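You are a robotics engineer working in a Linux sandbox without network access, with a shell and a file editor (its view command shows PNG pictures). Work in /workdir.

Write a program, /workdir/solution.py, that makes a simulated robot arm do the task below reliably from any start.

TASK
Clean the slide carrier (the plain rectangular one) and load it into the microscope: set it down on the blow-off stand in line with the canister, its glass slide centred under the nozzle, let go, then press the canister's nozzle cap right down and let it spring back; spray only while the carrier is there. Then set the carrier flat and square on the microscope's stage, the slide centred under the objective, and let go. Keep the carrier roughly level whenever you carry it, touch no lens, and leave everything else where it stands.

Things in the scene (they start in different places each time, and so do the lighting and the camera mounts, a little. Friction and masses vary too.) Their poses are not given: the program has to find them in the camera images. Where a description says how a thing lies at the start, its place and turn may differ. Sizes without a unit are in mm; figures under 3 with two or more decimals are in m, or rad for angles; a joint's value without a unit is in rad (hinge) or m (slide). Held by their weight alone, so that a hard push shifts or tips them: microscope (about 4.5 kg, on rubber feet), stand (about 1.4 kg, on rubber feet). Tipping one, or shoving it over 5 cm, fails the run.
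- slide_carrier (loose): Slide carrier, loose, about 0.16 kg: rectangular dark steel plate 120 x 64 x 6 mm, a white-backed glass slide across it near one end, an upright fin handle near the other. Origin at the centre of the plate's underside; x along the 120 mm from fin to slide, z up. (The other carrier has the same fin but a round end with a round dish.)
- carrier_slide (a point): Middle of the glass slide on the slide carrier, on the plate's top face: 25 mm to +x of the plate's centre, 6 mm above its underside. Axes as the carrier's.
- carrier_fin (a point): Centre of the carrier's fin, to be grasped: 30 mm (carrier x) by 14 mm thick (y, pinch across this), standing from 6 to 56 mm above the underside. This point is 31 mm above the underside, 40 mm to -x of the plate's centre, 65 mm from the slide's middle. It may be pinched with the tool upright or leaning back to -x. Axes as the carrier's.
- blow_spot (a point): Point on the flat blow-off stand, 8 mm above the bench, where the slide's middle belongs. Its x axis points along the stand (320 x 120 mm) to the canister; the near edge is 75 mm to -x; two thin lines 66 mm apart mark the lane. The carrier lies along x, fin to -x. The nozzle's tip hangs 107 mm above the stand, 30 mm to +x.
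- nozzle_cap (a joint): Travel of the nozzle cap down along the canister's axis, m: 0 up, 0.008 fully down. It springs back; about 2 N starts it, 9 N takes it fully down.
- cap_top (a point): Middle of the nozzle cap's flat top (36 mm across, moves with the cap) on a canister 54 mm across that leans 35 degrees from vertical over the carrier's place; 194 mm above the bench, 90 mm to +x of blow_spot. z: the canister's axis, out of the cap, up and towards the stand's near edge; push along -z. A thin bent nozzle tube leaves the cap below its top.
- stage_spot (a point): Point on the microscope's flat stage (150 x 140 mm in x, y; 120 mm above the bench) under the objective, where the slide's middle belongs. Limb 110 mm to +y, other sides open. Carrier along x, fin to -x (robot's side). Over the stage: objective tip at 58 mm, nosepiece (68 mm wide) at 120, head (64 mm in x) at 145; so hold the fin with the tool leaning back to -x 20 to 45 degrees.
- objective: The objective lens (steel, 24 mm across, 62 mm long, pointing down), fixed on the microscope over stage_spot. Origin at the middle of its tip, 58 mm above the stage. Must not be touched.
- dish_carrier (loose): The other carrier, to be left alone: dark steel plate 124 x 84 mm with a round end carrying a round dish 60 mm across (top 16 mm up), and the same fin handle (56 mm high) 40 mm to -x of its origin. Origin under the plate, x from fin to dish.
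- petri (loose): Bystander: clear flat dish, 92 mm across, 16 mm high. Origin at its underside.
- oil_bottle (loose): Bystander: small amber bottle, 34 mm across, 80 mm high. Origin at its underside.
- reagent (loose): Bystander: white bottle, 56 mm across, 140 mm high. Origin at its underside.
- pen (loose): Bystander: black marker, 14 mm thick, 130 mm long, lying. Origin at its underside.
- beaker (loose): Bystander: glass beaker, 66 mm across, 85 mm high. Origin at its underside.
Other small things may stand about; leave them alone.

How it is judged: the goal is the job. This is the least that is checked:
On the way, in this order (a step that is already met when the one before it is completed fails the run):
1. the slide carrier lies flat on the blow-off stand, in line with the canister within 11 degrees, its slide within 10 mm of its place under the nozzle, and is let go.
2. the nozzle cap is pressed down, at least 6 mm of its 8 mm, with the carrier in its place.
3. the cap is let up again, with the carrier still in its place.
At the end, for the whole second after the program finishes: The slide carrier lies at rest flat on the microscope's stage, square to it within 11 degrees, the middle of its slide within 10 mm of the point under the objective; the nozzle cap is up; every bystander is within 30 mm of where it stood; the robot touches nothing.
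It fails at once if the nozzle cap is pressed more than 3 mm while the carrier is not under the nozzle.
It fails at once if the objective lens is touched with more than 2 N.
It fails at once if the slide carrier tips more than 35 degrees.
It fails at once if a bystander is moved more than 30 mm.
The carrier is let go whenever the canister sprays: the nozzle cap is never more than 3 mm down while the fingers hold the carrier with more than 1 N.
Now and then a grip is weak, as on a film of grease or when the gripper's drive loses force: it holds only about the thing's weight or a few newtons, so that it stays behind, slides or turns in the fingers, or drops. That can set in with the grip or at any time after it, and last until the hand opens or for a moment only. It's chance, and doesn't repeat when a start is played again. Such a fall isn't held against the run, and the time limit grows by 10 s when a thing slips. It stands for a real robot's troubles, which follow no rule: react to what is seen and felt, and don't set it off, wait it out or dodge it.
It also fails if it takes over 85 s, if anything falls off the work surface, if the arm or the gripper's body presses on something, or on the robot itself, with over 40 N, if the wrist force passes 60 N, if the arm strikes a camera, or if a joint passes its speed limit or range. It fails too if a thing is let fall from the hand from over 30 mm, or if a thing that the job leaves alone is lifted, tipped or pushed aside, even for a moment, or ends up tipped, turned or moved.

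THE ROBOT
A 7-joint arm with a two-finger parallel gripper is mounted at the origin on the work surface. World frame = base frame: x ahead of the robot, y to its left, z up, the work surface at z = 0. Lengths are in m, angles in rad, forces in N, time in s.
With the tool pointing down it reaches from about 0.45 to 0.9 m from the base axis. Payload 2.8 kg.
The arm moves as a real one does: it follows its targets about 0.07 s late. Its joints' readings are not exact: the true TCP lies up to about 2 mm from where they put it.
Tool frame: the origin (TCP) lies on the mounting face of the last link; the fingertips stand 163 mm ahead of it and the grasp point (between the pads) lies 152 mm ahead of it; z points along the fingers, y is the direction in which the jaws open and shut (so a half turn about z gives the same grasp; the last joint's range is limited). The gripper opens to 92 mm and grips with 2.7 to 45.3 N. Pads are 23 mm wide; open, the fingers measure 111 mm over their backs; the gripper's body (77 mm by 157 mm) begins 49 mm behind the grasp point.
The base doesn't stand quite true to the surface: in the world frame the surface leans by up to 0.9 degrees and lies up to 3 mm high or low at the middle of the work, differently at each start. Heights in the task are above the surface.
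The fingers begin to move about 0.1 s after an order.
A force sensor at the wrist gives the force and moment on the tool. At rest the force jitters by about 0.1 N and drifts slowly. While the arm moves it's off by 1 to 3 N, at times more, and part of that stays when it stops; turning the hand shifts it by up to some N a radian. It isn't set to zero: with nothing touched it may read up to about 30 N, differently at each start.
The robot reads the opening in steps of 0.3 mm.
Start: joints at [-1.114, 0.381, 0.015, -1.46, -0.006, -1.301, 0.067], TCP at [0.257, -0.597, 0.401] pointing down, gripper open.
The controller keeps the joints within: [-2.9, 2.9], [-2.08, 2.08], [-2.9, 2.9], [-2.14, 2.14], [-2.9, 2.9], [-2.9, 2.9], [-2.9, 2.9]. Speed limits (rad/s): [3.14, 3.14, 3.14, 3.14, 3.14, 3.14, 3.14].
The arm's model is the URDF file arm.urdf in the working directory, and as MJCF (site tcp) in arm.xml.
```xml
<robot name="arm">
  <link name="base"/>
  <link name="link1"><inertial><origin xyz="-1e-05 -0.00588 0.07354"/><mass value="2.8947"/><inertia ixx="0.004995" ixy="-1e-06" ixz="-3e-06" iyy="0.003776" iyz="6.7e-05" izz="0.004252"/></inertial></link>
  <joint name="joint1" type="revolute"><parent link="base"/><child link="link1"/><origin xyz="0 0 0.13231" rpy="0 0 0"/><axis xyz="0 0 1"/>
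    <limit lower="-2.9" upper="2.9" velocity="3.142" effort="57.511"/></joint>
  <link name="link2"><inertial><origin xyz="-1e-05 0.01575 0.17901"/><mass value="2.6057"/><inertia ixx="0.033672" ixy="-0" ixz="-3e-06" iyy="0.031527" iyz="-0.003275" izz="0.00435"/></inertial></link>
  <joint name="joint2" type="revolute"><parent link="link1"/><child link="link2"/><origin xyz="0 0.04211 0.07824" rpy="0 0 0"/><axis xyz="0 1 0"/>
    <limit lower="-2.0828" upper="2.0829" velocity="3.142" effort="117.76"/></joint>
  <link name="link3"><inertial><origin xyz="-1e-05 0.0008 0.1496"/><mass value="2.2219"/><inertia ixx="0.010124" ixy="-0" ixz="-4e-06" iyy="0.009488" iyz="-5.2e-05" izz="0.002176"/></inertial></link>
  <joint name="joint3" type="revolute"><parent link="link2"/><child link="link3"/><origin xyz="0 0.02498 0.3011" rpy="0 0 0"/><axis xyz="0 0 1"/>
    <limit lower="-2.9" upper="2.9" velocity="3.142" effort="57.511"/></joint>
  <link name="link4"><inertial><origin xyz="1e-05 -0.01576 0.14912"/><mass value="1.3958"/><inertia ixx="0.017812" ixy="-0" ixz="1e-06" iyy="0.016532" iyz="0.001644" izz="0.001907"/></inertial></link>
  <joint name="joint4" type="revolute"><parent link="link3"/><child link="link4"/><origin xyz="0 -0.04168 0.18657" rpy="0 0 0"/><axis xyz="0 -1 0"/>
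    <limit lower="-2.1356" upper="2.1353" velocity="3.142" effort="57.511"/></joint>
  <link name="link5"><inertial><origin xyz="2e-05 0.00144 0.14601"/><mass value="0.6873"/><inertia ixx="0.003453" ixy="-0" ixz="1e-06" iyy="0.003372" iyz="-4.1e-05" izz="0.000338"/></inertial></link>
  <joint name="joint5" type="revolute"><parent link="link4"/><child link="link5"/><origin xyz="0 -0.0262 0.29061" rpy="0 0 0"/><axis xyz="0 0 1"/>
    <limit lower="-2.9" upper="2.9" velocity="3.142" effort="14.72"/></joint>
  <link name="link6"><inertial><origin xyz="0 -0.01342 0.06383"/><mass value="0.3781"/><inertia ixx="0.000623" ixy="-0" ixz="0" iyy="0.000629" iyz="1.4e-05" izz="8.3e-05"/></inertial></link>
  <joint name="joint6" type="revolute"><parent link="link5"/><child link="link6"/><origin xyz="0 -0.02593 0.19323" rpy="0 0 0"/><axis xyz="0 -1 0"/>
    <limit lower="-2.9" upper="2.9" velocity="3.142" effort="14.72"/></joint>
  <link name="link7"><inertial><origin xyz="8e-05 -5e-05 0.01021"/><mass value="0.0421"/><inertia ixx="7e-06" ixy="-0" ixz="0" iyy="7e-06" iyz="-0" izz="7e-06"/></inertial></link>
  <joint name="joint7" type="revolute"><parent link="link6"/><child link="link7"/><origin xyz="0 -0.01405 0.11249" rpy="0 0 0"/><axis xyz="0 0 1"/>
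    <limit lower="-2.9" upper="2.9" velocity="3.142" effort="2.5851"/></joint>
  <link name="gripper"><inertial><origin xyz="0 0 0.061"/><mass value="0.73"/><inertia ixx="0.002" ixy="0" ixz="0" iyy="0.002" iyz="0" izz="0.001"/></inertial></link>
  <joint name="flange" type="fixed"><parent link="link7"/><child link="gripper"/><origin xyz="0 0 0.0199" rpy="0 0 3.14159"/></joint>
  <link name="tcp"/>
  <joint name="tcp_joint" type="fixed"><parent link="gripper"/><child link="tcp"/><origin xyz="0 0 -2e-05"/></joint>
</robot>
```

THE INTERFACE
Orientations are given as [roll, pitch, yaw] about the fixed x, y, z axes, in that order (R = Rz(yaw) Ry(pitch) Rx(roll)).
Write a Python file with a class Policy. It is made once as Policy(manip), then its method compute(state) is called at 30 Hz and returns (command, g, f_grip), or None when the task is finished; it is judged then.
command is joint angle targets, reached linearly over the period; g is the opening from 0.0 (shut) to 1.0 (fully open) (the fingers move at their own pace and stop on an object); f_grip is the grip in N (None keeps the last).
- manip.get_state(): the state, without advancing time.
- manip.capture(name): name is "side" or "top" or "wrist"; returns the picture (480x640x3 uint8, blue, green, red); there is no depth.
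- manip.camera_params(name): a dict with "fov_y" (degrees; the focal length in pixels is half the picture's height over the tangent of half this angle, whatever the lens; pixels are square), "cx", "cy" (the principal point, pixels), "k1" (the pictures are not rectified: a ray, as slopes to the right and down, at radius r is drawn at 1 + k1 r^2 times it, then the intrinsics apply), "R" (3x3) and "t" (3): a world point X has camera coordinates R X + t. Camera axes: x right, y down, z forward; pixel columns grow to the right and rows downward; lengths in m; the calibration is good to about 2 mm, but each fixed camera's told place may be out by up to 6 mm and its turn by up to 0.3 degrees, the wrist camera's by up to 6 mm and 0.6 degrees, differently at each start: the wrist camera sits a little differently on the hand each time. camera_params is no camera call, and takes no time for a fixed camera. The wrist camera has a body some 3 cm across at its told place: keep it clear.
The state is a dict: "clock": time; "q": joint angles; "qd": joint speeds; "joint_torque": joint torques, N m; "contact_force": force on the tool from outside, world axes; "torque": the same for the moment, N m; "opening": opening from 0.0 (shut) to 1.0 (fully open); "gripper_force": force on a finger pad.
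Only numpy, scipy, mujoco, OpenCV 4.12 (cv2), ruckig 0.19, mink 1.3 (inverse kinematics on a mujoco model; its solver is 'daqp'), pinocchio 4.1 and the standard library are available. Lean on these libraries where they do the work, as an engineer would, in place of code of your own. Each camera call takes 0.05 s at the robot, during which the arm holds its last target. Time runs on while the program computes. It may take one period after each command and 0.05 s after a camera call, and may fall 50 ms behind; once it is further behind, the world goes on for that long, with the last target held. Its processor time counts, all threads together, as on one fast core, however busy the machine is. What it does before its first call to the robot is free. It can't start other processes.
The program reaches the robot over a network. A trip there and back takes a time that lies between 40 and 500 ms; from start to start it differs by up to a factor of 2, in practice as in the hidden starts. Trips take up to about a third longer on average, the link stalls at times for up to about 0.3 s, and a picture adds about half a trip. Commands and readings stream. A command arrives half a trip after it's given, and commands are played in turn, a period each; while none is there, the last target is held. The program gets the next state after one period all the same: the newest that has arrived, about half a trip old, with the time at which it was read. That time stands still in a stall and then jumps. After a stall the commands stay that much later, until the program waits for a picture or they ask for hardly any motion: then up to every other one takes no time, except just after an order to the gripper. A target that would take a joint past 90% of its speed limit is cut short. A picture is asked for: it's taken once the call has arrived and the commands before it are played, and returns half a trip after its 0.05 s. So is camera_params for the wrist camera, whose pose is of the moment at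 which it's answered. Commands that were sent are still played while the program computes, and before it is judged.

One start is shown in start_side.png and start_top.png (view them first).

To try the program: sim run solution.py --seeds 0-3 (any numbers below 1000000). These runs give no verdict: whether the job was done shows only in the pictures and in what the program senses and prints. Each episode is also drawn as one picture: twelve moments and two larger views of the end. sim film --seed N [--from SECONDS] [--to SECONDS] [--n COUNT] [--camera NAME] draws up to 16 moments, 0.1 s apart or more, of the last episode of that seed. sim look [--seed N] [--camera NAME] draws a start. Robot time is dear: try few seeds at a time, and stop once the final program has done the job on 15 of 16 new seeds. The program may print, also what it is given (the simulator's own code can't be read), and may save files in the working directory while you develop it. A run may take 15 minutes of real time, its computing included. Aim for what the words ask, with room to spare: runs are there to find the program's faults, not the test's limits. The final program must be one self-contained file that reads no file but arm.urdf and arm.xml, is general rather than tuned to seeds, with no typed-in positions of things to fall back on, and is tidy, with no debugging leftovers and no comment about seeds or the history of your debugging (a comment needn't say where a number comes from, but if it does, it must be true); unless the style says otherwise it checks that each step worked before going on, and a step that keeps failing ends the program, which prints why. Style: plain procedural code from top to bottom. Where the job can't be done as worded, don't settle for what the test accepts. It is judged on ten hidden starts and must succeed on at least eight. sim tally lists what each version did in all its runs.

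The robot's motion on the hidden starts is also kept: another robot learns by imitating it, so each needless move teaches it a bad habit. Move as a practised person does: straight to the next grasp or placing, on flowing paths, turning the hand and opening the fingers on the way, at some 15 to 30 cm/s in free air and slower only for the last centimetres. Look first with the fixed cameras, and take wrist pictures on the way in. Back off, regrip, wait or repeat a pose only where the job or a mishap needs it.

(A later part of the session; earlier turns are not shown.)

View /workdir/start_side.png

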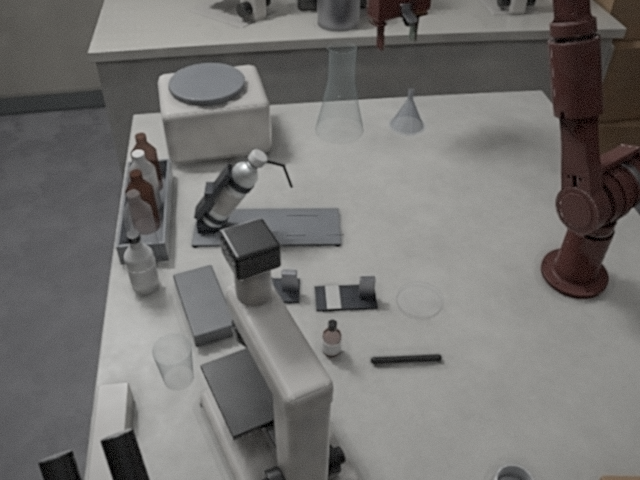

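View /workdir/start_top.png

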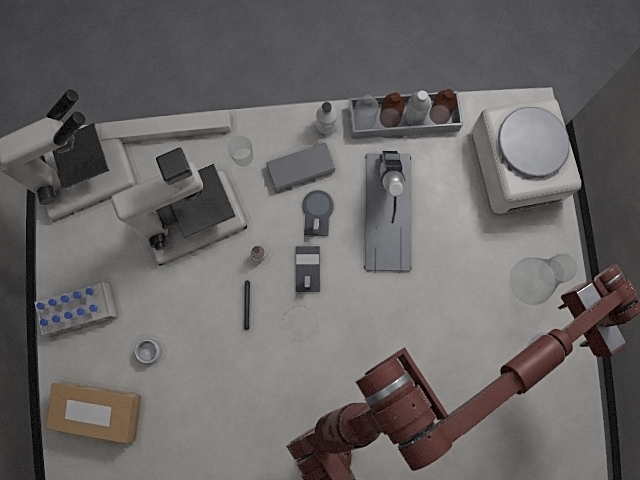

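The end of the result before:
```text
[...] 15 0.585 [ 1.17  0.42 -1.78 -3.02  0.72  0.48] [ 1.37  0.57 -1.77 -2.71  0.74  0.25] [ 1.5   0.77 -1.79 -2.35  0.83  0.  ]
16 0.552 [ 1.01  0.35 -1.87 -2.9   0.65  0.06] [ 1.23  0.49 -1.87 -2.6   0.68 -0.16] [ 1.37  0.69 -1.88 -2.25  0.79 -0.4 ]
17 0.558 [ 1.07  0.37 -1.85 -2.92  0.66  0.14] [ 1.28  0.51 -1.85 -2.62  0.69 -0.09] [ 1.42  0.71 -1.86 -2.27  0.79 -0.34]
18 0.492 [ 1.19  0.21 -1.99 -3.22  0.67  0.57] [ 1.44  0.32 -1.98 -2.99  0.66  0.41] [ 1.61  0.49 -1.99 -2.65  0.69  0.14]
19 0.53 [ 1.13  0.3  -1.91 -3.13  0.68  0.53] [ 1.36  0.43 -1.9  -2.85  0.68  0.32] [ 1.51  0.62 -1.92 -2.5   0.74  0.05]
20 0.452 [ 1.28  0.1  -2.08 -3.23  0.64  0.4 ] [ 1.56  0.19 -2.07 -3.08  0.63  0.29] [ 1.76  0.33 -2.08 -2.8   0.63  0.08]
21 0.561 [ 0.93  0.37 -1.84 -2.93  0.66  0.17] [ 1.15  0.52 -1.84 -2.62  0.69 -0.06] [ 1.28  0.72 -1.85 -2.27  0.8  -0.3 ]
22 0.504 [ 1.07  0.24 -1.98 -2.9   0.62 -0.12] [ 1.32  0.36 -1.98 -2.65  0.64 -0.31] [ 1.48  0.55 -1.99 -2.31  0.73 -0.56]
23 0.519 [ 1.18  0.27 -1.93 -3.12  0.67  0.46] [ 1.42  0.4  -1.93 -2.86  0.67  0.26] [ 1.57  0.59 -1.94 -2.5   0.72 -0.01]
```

```bash
cd /workdir; cat > dev/reach4.py <<'E'
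from u import *
from scipy.spatial.transform import Rotation as Ro
A=np.load('data/coarse.npy')
def tool(p,yaw,lean,back):
    R=Ro.from_euler('z',yaw).as_matrix()@Ro.from_euler('y',-lean).as_matrix()@np.diag([-1,1,-1.] if back else [1,-1,-1.])
    return p-.152*R[:,2],R
def ik(p,yaw,lean,q3,back):
    Pt,Rt=tool(p,yaw,lean,back);az=np.arctan2(p[1],p[0]);q=np.array([az-q3*.9,.5,q3,-1.9,.6,-1,2.5 if back else -.6]);J=np.zeros((6,7));f=[0,1,3,4,5,6]
    for _ in range(60):
        P,R=fk(q);mujoco.mj_comPos(M,Dd);mujoco.mj_jacSite(M,Dd,J[:3],J[3:],0)
        e=np.r_[Pt-P,Ro.from_matrix(Rt@R.T).as_rotvec()]
        dq=np.linalg.lstsq(J[:,f],e,rcond=1e-3)[0];q[f]+=dq/max(1,np.abs(dq).max()/.2)
    return q,np.linalg.norm(Pt-.1324*Rt[:,2]-[0,0,.2106]),np.abs(e).max()
if __name__=='__main__':
  L=[a[2][1:4] for a in A]+[(.43,.34,-.06),(.64,.34,-.06),(.46,.18,.47),(.43,.25,-.06),(.43,.26,.47)]
  for i,(x,y,yaw) in enumerate(L):
    p=np.array([x-.062*np.cos(yaw),y-.062*np.sin(yaw),.162]);o=[]
    for q3 in (-1.2,-1.35,-1.5,-1.65,-1.8):
        q,d,e=ik(p,yaw,.367,q3,1);o.append(f'{np.round(q[[0,1,3,6]],2)} z{Dd.xpos[4][2]:.2f}{"!" if e>1e-4 else ""}')
    print(i,round(d,3),*o)
E
python dev/reach4.py
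cat > dev/b.py <<'E'
from u import *
ims=[]
for i in (0,2,5,7):
    d=load(i);A=np.load('data/coarse.npy')[i]
    c=proj(d['side_p'],np.array([A[1][1]+.08,A[1][2],.1])).astype(int)
    ims.append(cv2.resize(d['side'][c[1]-75:c[1]+75,c[0]-75:c[0]+75],None,fx=4,fy=4,interpolation=cv2.INTER_CUBIC))
cv2.imwrite('pics/a.png',np.vstack([np.hstack(ims[:2]),np.hstack(ims[2:])]))
E
python dev/b.py
```

View /workdir/pics/a.png

```text
0 0.505 [ 1.59  0.61 -1.9   3.38] z0.63 [ 1.61  0.79 -1.88  3.16] z0.58 [ 1.59  0.99 -1.86  2.98] z0.51 [ 1.54  1.21 -1.86  2.84] z0.42 [ 2.82 -0.37 -2.01  4.62] z0.65
1 0.44 [ 1.66  0.31 -2.06  2.88] z0.69 [ 1.69  0.51 -2.03  2.61] z0.66 [ 1.65  0.77 -2.01  2.34] z0.59 [ 1.57  1.05 -2.01  2.17] z0.49 [ 2.62 -0.1  -2.14  3.72] z0.69
2 0.412 [ 1.96  0.03 -2.19  4.14] z0.70 [ 2.02  0.23 -2.16  3.87] z0.69 [ 1.9   0.64 -2.1   3.19] z0.63 [ 1.76  0.99 -2.08  2.81] z0.51 [ 2.68  0.03 -2.21  4.28] z0.70
3 0.497 [ 1.54  0.57 -1.91  2.85] z0.64 [ 1.57  0.75 -1.89  2.67] z0.60 [ 1.55  0.96 -1.88  2.51] z0.52 [ 1.5   1.18 -1.87  2.4 ] z0.43 [ 2.76 -0.34 -2.03  4.17] z0.66
4 0.564 [ 1.53  0.77 -1.74  3.29] z0.59 [ 1.55  0.93 -1.72  3.13] z0.54 [ 1.54  1.1  -1.71  3.  ] z0.47 [ 1.51  1.28 -1.71  2.91] z0.39 [ 2.98 -0.55 -1.87  4.67] z0.60
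5 0.575 [ 1.51  0.79 -1.71  3.14] z0.58 [ 1.53  0.95 -1.69  3.  ] z0.53 [ 1.52  1.12 -1.68  2.89] z0.46 [ 1.49  1.29 -1.68  2.81] z0.39 [ 2.99 -0.58 -1.84  4.57] z0.59
6 0.49 [ 1.69  0.56 -1.93  3.25] z0.65 [ 1.71  0.74 -1.91  3.02] z0.60 [ 1.69  0.95 -1.9   2.83] z0.53 [ 1.64  1.18 -1.89  2.69] z0.43 [ 2.87 -0.31 -2.05  4.46] z0.66
7 0.488 [ 1.62  0.55 -1.94  3.3 ] z0.65 [ 1.64  0.73 -1.92  3.07] z0.60 [ 1.62  0.95 -1.9   2.86] z0.53 [ 1.57  1.18 -1.9   2.72] z0.43 [ 2.8  -0.31 -2.05  4.49] z0.66
8 0.548 [ 1.47  0.72 -1.77  2.74] z0.60 [ 1.49  0.88 -1.76  2.61] z0.55 [ 1.48  1.06 -1.75  2.5 ] z0.48 [ 1.45  1.25 -1.75  2.43] z0.40 [ 2.87 -0.51 -1.91  4.22] z0.62
9 0.432 [ 1.72  0.25 -2.09  3.14] z0.69 [ 1.74  0.45 -2.06  2.82] z0.67 [ 1.69  0.73 -2.04  2.5 ] z0.60 [ 1.6   1.03 -2.03  2.29] z0.50 [ 2.61 -0.07 -2.16  3.82] z0.69
10 0.486 [ 1.79  0.54 -1.95  3.58] z0.65 [ 1.81  0.73 -1.93  3.33] z0.60 [ 1.79  0.95 -1.91  3.11] z0.53 [ 1.73  1.19 -1.9   2.94] z0.43 [ 2.95 -0.3  -2.06  4.69] z0.66
11 0.449 [ 2.01  0.37 -2.07  4.02] z0.68 [ 2.04  0.59 -2.04  3.7 ] z0.64 [ 2.    0.85 -2.01  3.36] z0.56 [ 1.91  1.12 -2.    3.12] z0.46 [ 3.   -0.15 -2.14  4.75] z0.69
12 0.477 [ 1.76  0.51 -1.98  3.49] z0.66 [ 1.78  0.7  -1.95  3.23] z0.61 [ 1.76  0.92 -1.93  3.  ] z0.54 [ 1.69  1.17 -1.93  2.83] z0.44 [ 2.89 -0.26 -2.08  4.57] z0.67
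13 0.487 [ 1.82  0.55 -1.95  3.55] z0.65 [ 1.84  0.74 -1.93  3.31] z0.60 [ 1.82  0.96 -1.91  3.08] z0.53 [ 1.76  1.19 -1.9   2.92] z0.43 [ 2.99 -0.3  -2.05  4.67] z0.66
14 0.555 [ 1.38  0.74 -1.75  2.59] z0.60 [ 1.41  0.89 -1.74  2.47] z0.55 [ 1.4   1.07 -1.73  2.37] z0.48 [ 1.36  1.26 -1.73  2.31] z0.40 [ 2.81 -0.52 -1.89  4.08] z0.61
15 0.585 [ 1.53  0.82 -1.69  3.31] z0.57 [ 1.55  0.97 -1.67  3.17] z0.52 [ 1.54  1.13 -1.66  3.05] z0.45 [ 1.51  1.3  -1.66  2.97] z0.38 [ 3.04 -0.61 -1.82  4.71] z0.59
16 0.552 [ 1.41  0.74 -1.76  2.92] z0.60 [ 1.43  0.89 -1.75  2.78] z0.55 [ 1.42  1.07 -1.74  2.66] z0.48 [ 1.38  1.26 -1.74  2.58] z0.40 [ 2.81 -0.52 -1.9   4.37] z0.61
17 0.558 [ 1.46  0.75 -1.75  2.99] z0.59 [ 1.48  0.91 -1.73  2.85] z0.54 [ 1.47  1.09 -1.72  2.73] z0.47 [ 1.43  1.27 -1.72  2.65] z0.39 [ 2.88 -0.54 -1.88  4.44] z0.61
18 0.492 [ 1.68  0.57 -1.93  3.44] z0.64 [ 1.7   0.75 -1.91  3.2 ] z0.60 [ 1.68  0.97 -1.89  3.  ] z0.52 [ 1.62  1.19 -1.89  2.85] z0.43 [ 2.87 -0.32 -2.04  4.61] z0.66
19 0.53 [ 1.56  0.68 -1.83  3.35] z0.61 [ 1.58  0.85 -1.81  3.16] z0.56 [ 1.57  1.05 -1.8   3.  ] z0.49 [ 1.52  1.25 -1.8   2.89] z0.41 [ 2.89 -0.45 -1.95  4.67] z0.63
20 0.452 [ 1.87  0.39 -2.04  3.4 ] z0.68 [ 1.89  0.59 -2.01  3.11] z0.64 [ 1.85  0.84 -1.99  2.83] z0.57 [ 1.78  1.1  -1.98  2.63] z0.47 [ 2.88 -0.16 -2.13  4.32] z0.69
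21 0.561 [ 1.32  0.76 -1.74  3.02] z0.59 [ 1.34  0.92 -1.73  2.88] z0.54 [ 1.33  1.09 -1.72  2.76] z0.47 [ 1.29  1.27 -1.71  2.68] z0.39 [ 2.76 -0.55 -1.88  4.46] z0.61
22 0.504 [ 1.53  0.6  -1.88  2.77] z0.64 [ 1.55  0.77 -1.87  2.6 ] z0.59 [ 1.54  0.97 -1.86  2.46] z0.52 [ 1.49  1.19 -1.85  2.36] z0.43 [ 2.78 -0.36 -2.01  4.13] z0.65
23 0.519 [ 1.62  0.65 -1.86  3.3 ] z0.62 [ 1.64  0.83 -1.84  3.1 ] z0.57 [ 1.63  1.02 -1.83  2.94] z0.50 [ 1.58  1.23 -1.82  2.82] z0.41 [ 2.92 -0.42 -1.98  4.6 ] z0.64
24 0.49 [ 1.99  0.56 -1.95  3.9 ] z0.64 [ 2.01  0.76 -1.93  3.65] z0.59 [ 1.99  0.98 -1.91  3.41] z0.52 [ 1.93  1.21 -1.9   3.23] z0.42 [ 3.17 -0.32 -2.04  4.94] z0.66
25 0.629 [ 1.42  0.91 -1.56  3.32] z0.54 [ 1.44  1.04 -1.55  3.21] z0.49 [ 1.43  1.19 -1.54  3.11] z0.43 [ 1.4   1.34 -1.54  3.04] z0.36 [ 3.07 -0.72 -1.7   4.71] z0.55
26 0.396 [ 1.94 -0.3  -2.23  3.74] z0.67! [ 1.88  0.11 -2.17  3.12] z0.70! [ 1.91  0.33 -2.15  2.75] z0.69! [ 1.63  0.88 -2.11  2.13] z0.55 [ 2.43  0.11 -2.21  3.26] z0.70
27 0.431 [ 2.06  0.24 -2.13  4.17] z0.69 [ 2.09  0.47 -2.09  3.83] z0.66 [ 2.03  0.77 -2.06  3.4 ] z0.59 [ 1.93  1.07 -2.04  3.1 ] z0.48 [ 2.94 -0.07 -2.17  4.66] z0.69
28 0.403 [ 2.19 -0.3  -2.23  4.04] z0.67! [ 2.15  0.09 -2.18  3.53] z0.70! [ 2.02  0.52 -2.12  2.79] z0.65 [ 1.85  0.93 -2.1   2.37] z0.54 [ 2.7   0.08 -2.21  3.68] z0.70
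```

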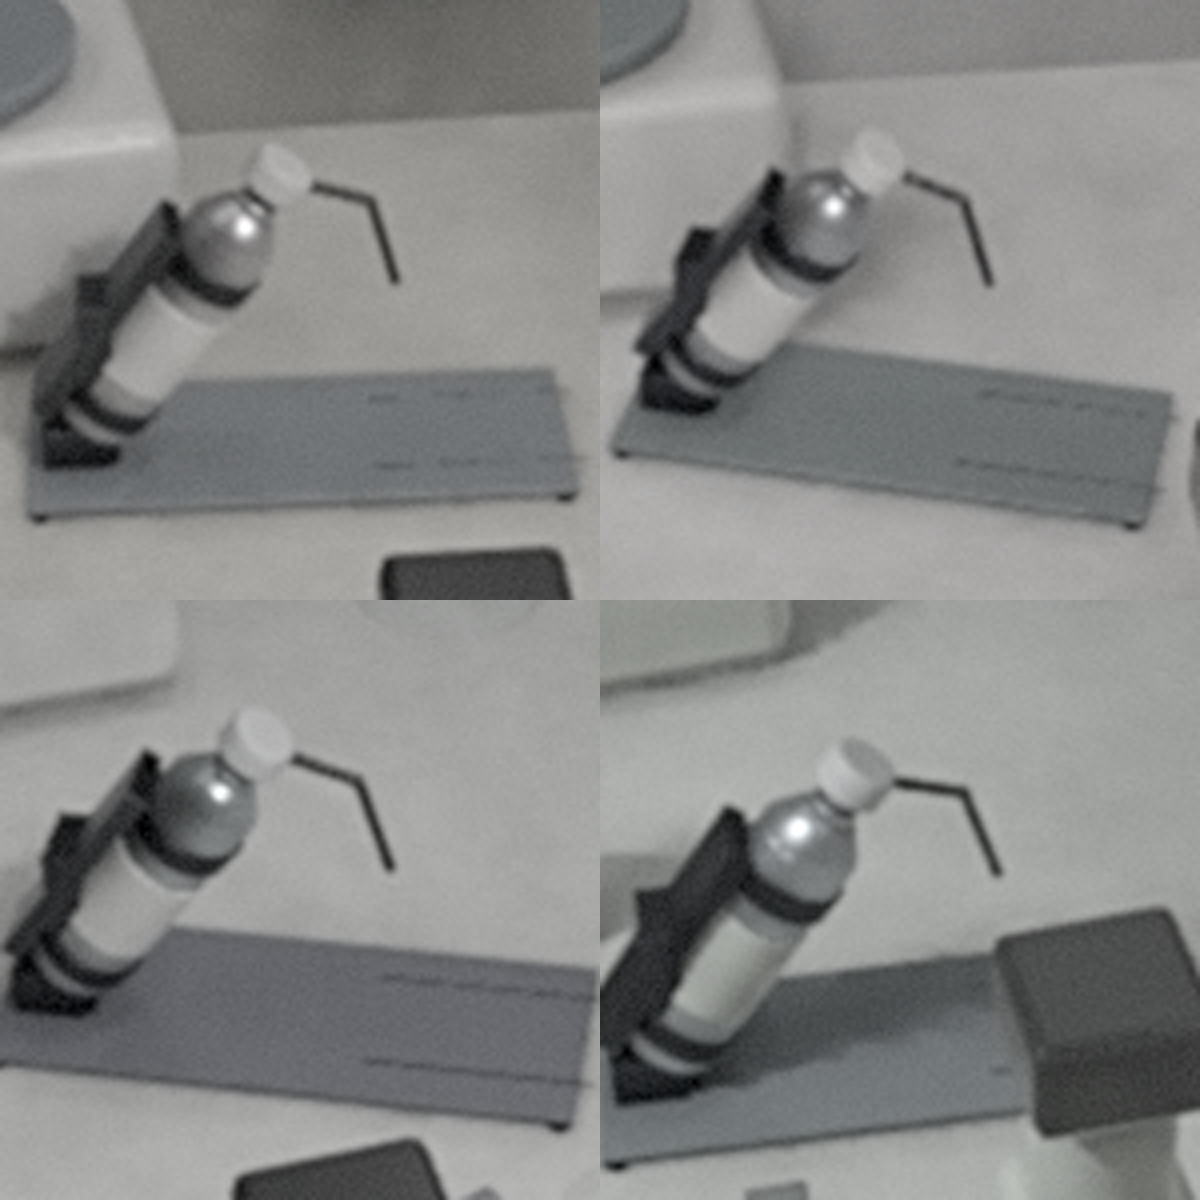

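```bash
cd /workdir; cat > dev/b.py <<'E'
from u import *
A=np.load('data/coarse.npy')
def plane(im,p,o,ex,ey,w,h,res):
    a,b=np.meshgrid(np.arange(*w,res),np.arange(h[1],h[0],-res))
    uv=proj(p,o+a[...,None]*ex+b[...,None]*ey).astype(np.float32)
    return cv2.remap(im,uv[...,0],uv[...,1],cv2.INTER_CUBIC).astype(float)
def grid(im,w,h,res,step=.02):
    im=np.ascontiguousarray(np.clip(im*1.2,0,255).astype(np.uint8))
    for v in np.arange(np.ceil(w[0]/step)*step,w[1],step):
        c=int(round((v-w[0])/res));cv2.line(im,(c,0),(c,9999),(0,160,0),1);cv2.putText(im,f'{v*1000:.0f}',(c,12),0,.35,(0,0,255))
    for v in np.arange(np.ceil(h[0]/step)*step,h[1],step):
        c=int(round((h[1]-v)/res));cv2.line(im,(0,c),(9999,c),(0,160,0),1);cv2.putText(im,f'{v*1000:.0f}',(0,c),0,.35,(0,0,255))
    return im
if __name__=='__main__':
  out=[]
  for i in (0,2,4,11):
    d=load(i);x,y,yaw=A[i][1][1:4];ex=np.array([np.cos(yaw),np.sin(yaw),0])
    out.append(grid(plane(d['side'],d['side_p'],np.array([x,y,0]),ex,np.array([0,0,1.]),(-.1,.26),(-.04,.26),.0005),(-.1,.26),(-.04,.26),.0005))
  cv2.imwrite('pics/a.png',np.vstack([np.hstack(out[:2]),np.hstack(out[2:])]))
  out=[]
  for z in (.12,.265,.32,.38,.40,.42):
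    acc=[]
    for i in range(24):
        d=load(i);x,y,yaw=A[i][2][1:4];ex=np.array([np.cos(yaw),np.sin(yaw),0]);ey=np.array([-ex[1],ex[0],0])
        acc.append(plane(d['top'],d['top_p'],np.array([x,y,z]),ex,ey,(-.12,.12),(-.12,.2),.0005))
    out.append(grid(np.mean(acc,0),(-.12,.12),(-.12,.2),.0005))
  cv2.imwrite('pics/b.png',np.vstack([np.hstack(out[:3]),np.hstack(out[3:])]))
E
python dev/b.py
```

View /workdir/pics/a.png

View /workdir/pics/b.png

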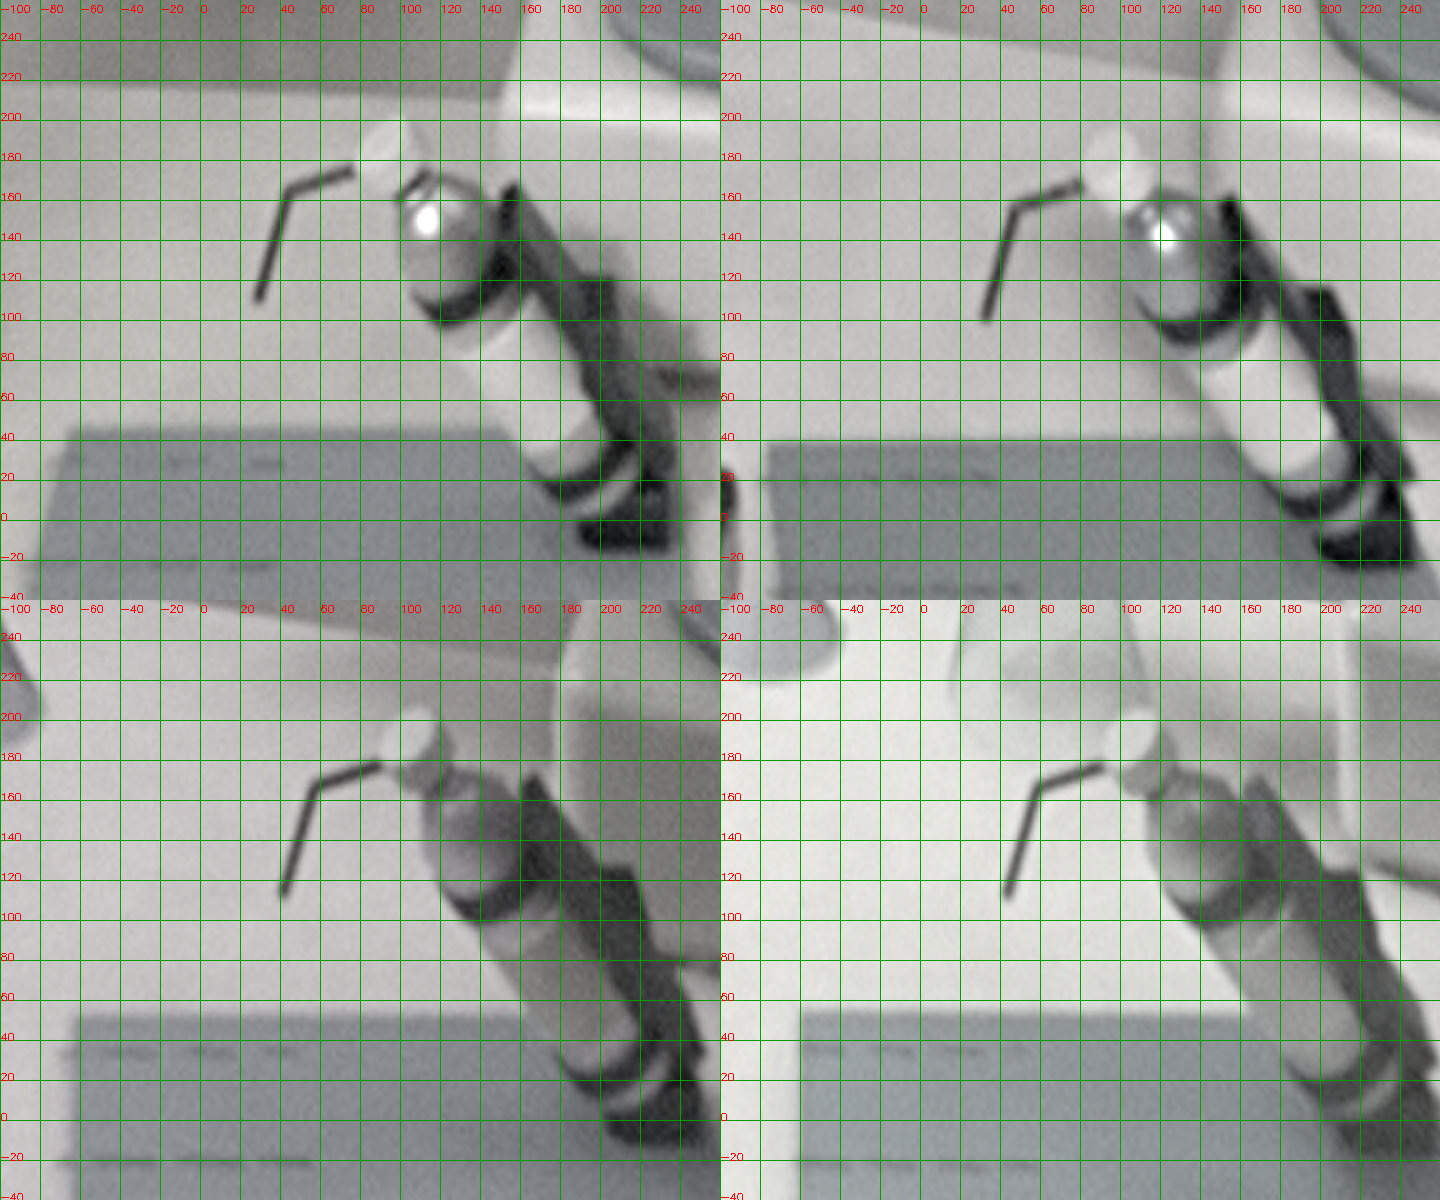

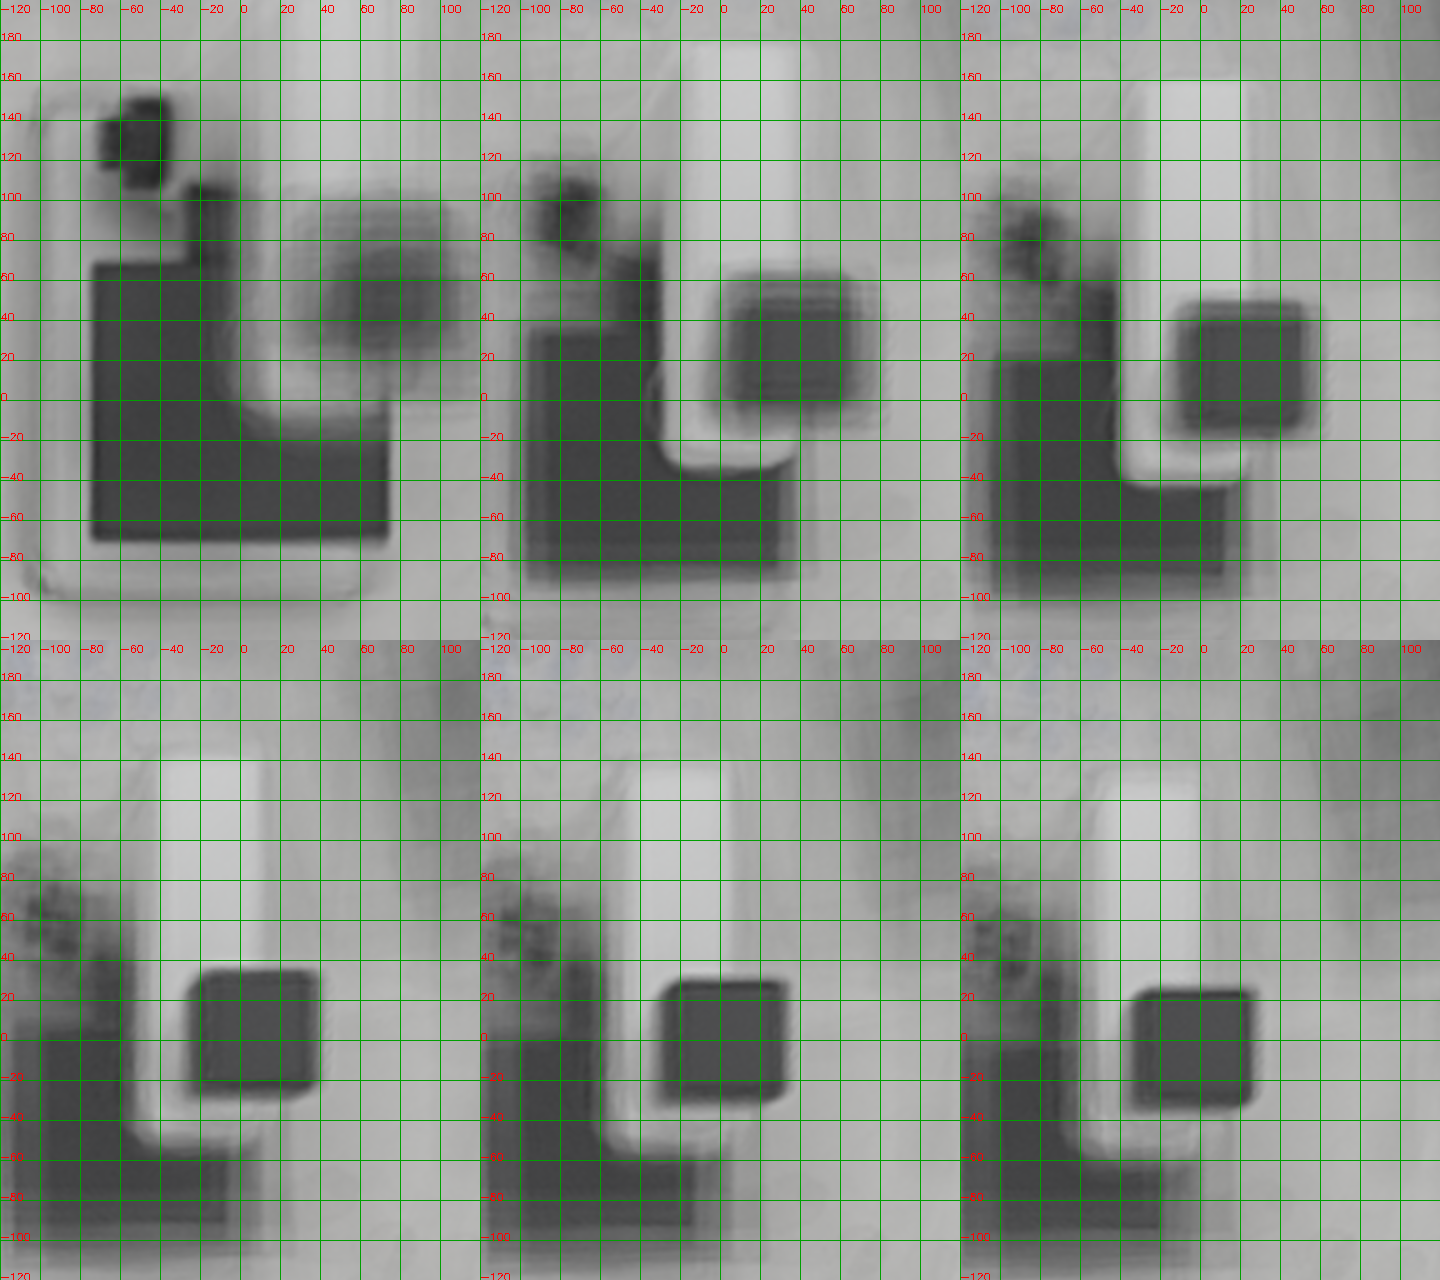

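```bash
cd /workdir; cat > dev/c.py <<'E'
from u import *
d=load(0);p,R=fk(d['st']['q']);w=dict(d['wrist_p']);w['t']=w['R']@p+w['t'];w['R']=w['R']@R
ims=[cv2.cvtColor(load(i)['wrist'],6).astype(np.float32) for i in range(24)]
# fingertip features per start, by template match against start 0
def tm(im,t,box):
    r=cv2.matchTemplate(im[box[0]:box[1],box[2]:box[3]],t,cv2.TM_CCOEFF_NORMED);i,j=np.unravel_index(r.argmax(),r.shape);return j+box[2],i+box[0]
ref=ims[1];tl=ref[310:390,70:130];tr=ref[310:390,350:410]
P=np.array([[*tm(im,tl,(280,430,30,170)),*tm(im,tr,(280,430,310,450))] for im in ims])-[70,310,350,310]
print(P.T,P.mean(0),P.std(0))
best=np.argsort(np.abs(P-P.mean(0)).sum(1))[:3];print(best,P[best])
out=[]
for i in best[:2]:
    im=cv2.resize(np.clip(load(i)['wrist'][290:480,0:480]*1.8,0,255).astype(np.uint8),None,fx=4,fy=4,interpolation=cv2.INTER_CUBIC)
    for s in(1,-1):
        for x in(.0115,-.0115):
            for y in(.046,.0555):
                for z in(.163,.141,.12):
                    u=(proj(w,np.array([x,s*y,z]))-[0,290]+.5)*4;cv2.circle(im,tuple(u.astype(int)),4,(0,255,0) if y<.05 else (0,255,255),-1)
    out.append(im)
cv2.imwrite('pics/a.png',np.vstack(out))
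E
python dev/c.py
```

View /workdir/pics/a.png

```text
[[ 15   0  16   8  17  17  11   6   5  16   6  21   4  17  15  -9   6   3  10   4   9  10  17   8]
 [  4   0   2  -5 -15 -23  -1  -5  -4  -6  -2   1  -9  -5   0  -6   4 -14   5  -6  -5 -11  -4   1]
 [ 17   0  14  15  10  16  19   8   6  19  -1  15  12  23  16  -2  10  11  16   2  13  14  13  16]
 [  2   0   4  -5 -16 -21  -3  -5  -2  -9  -2   2 -11  -4  -1  -5   5 -13   6  -4  -8 -11  -5   2]] [ 9.6667 -4.3333 11.75   -4.3333] [6.7741 6.485  6.4695 6.587 ]
[ 3 20  7] [[ 8 -5 15 -5]
 [ 9 -5 13 -8]
 [ 6 -5  8 -5]]
```

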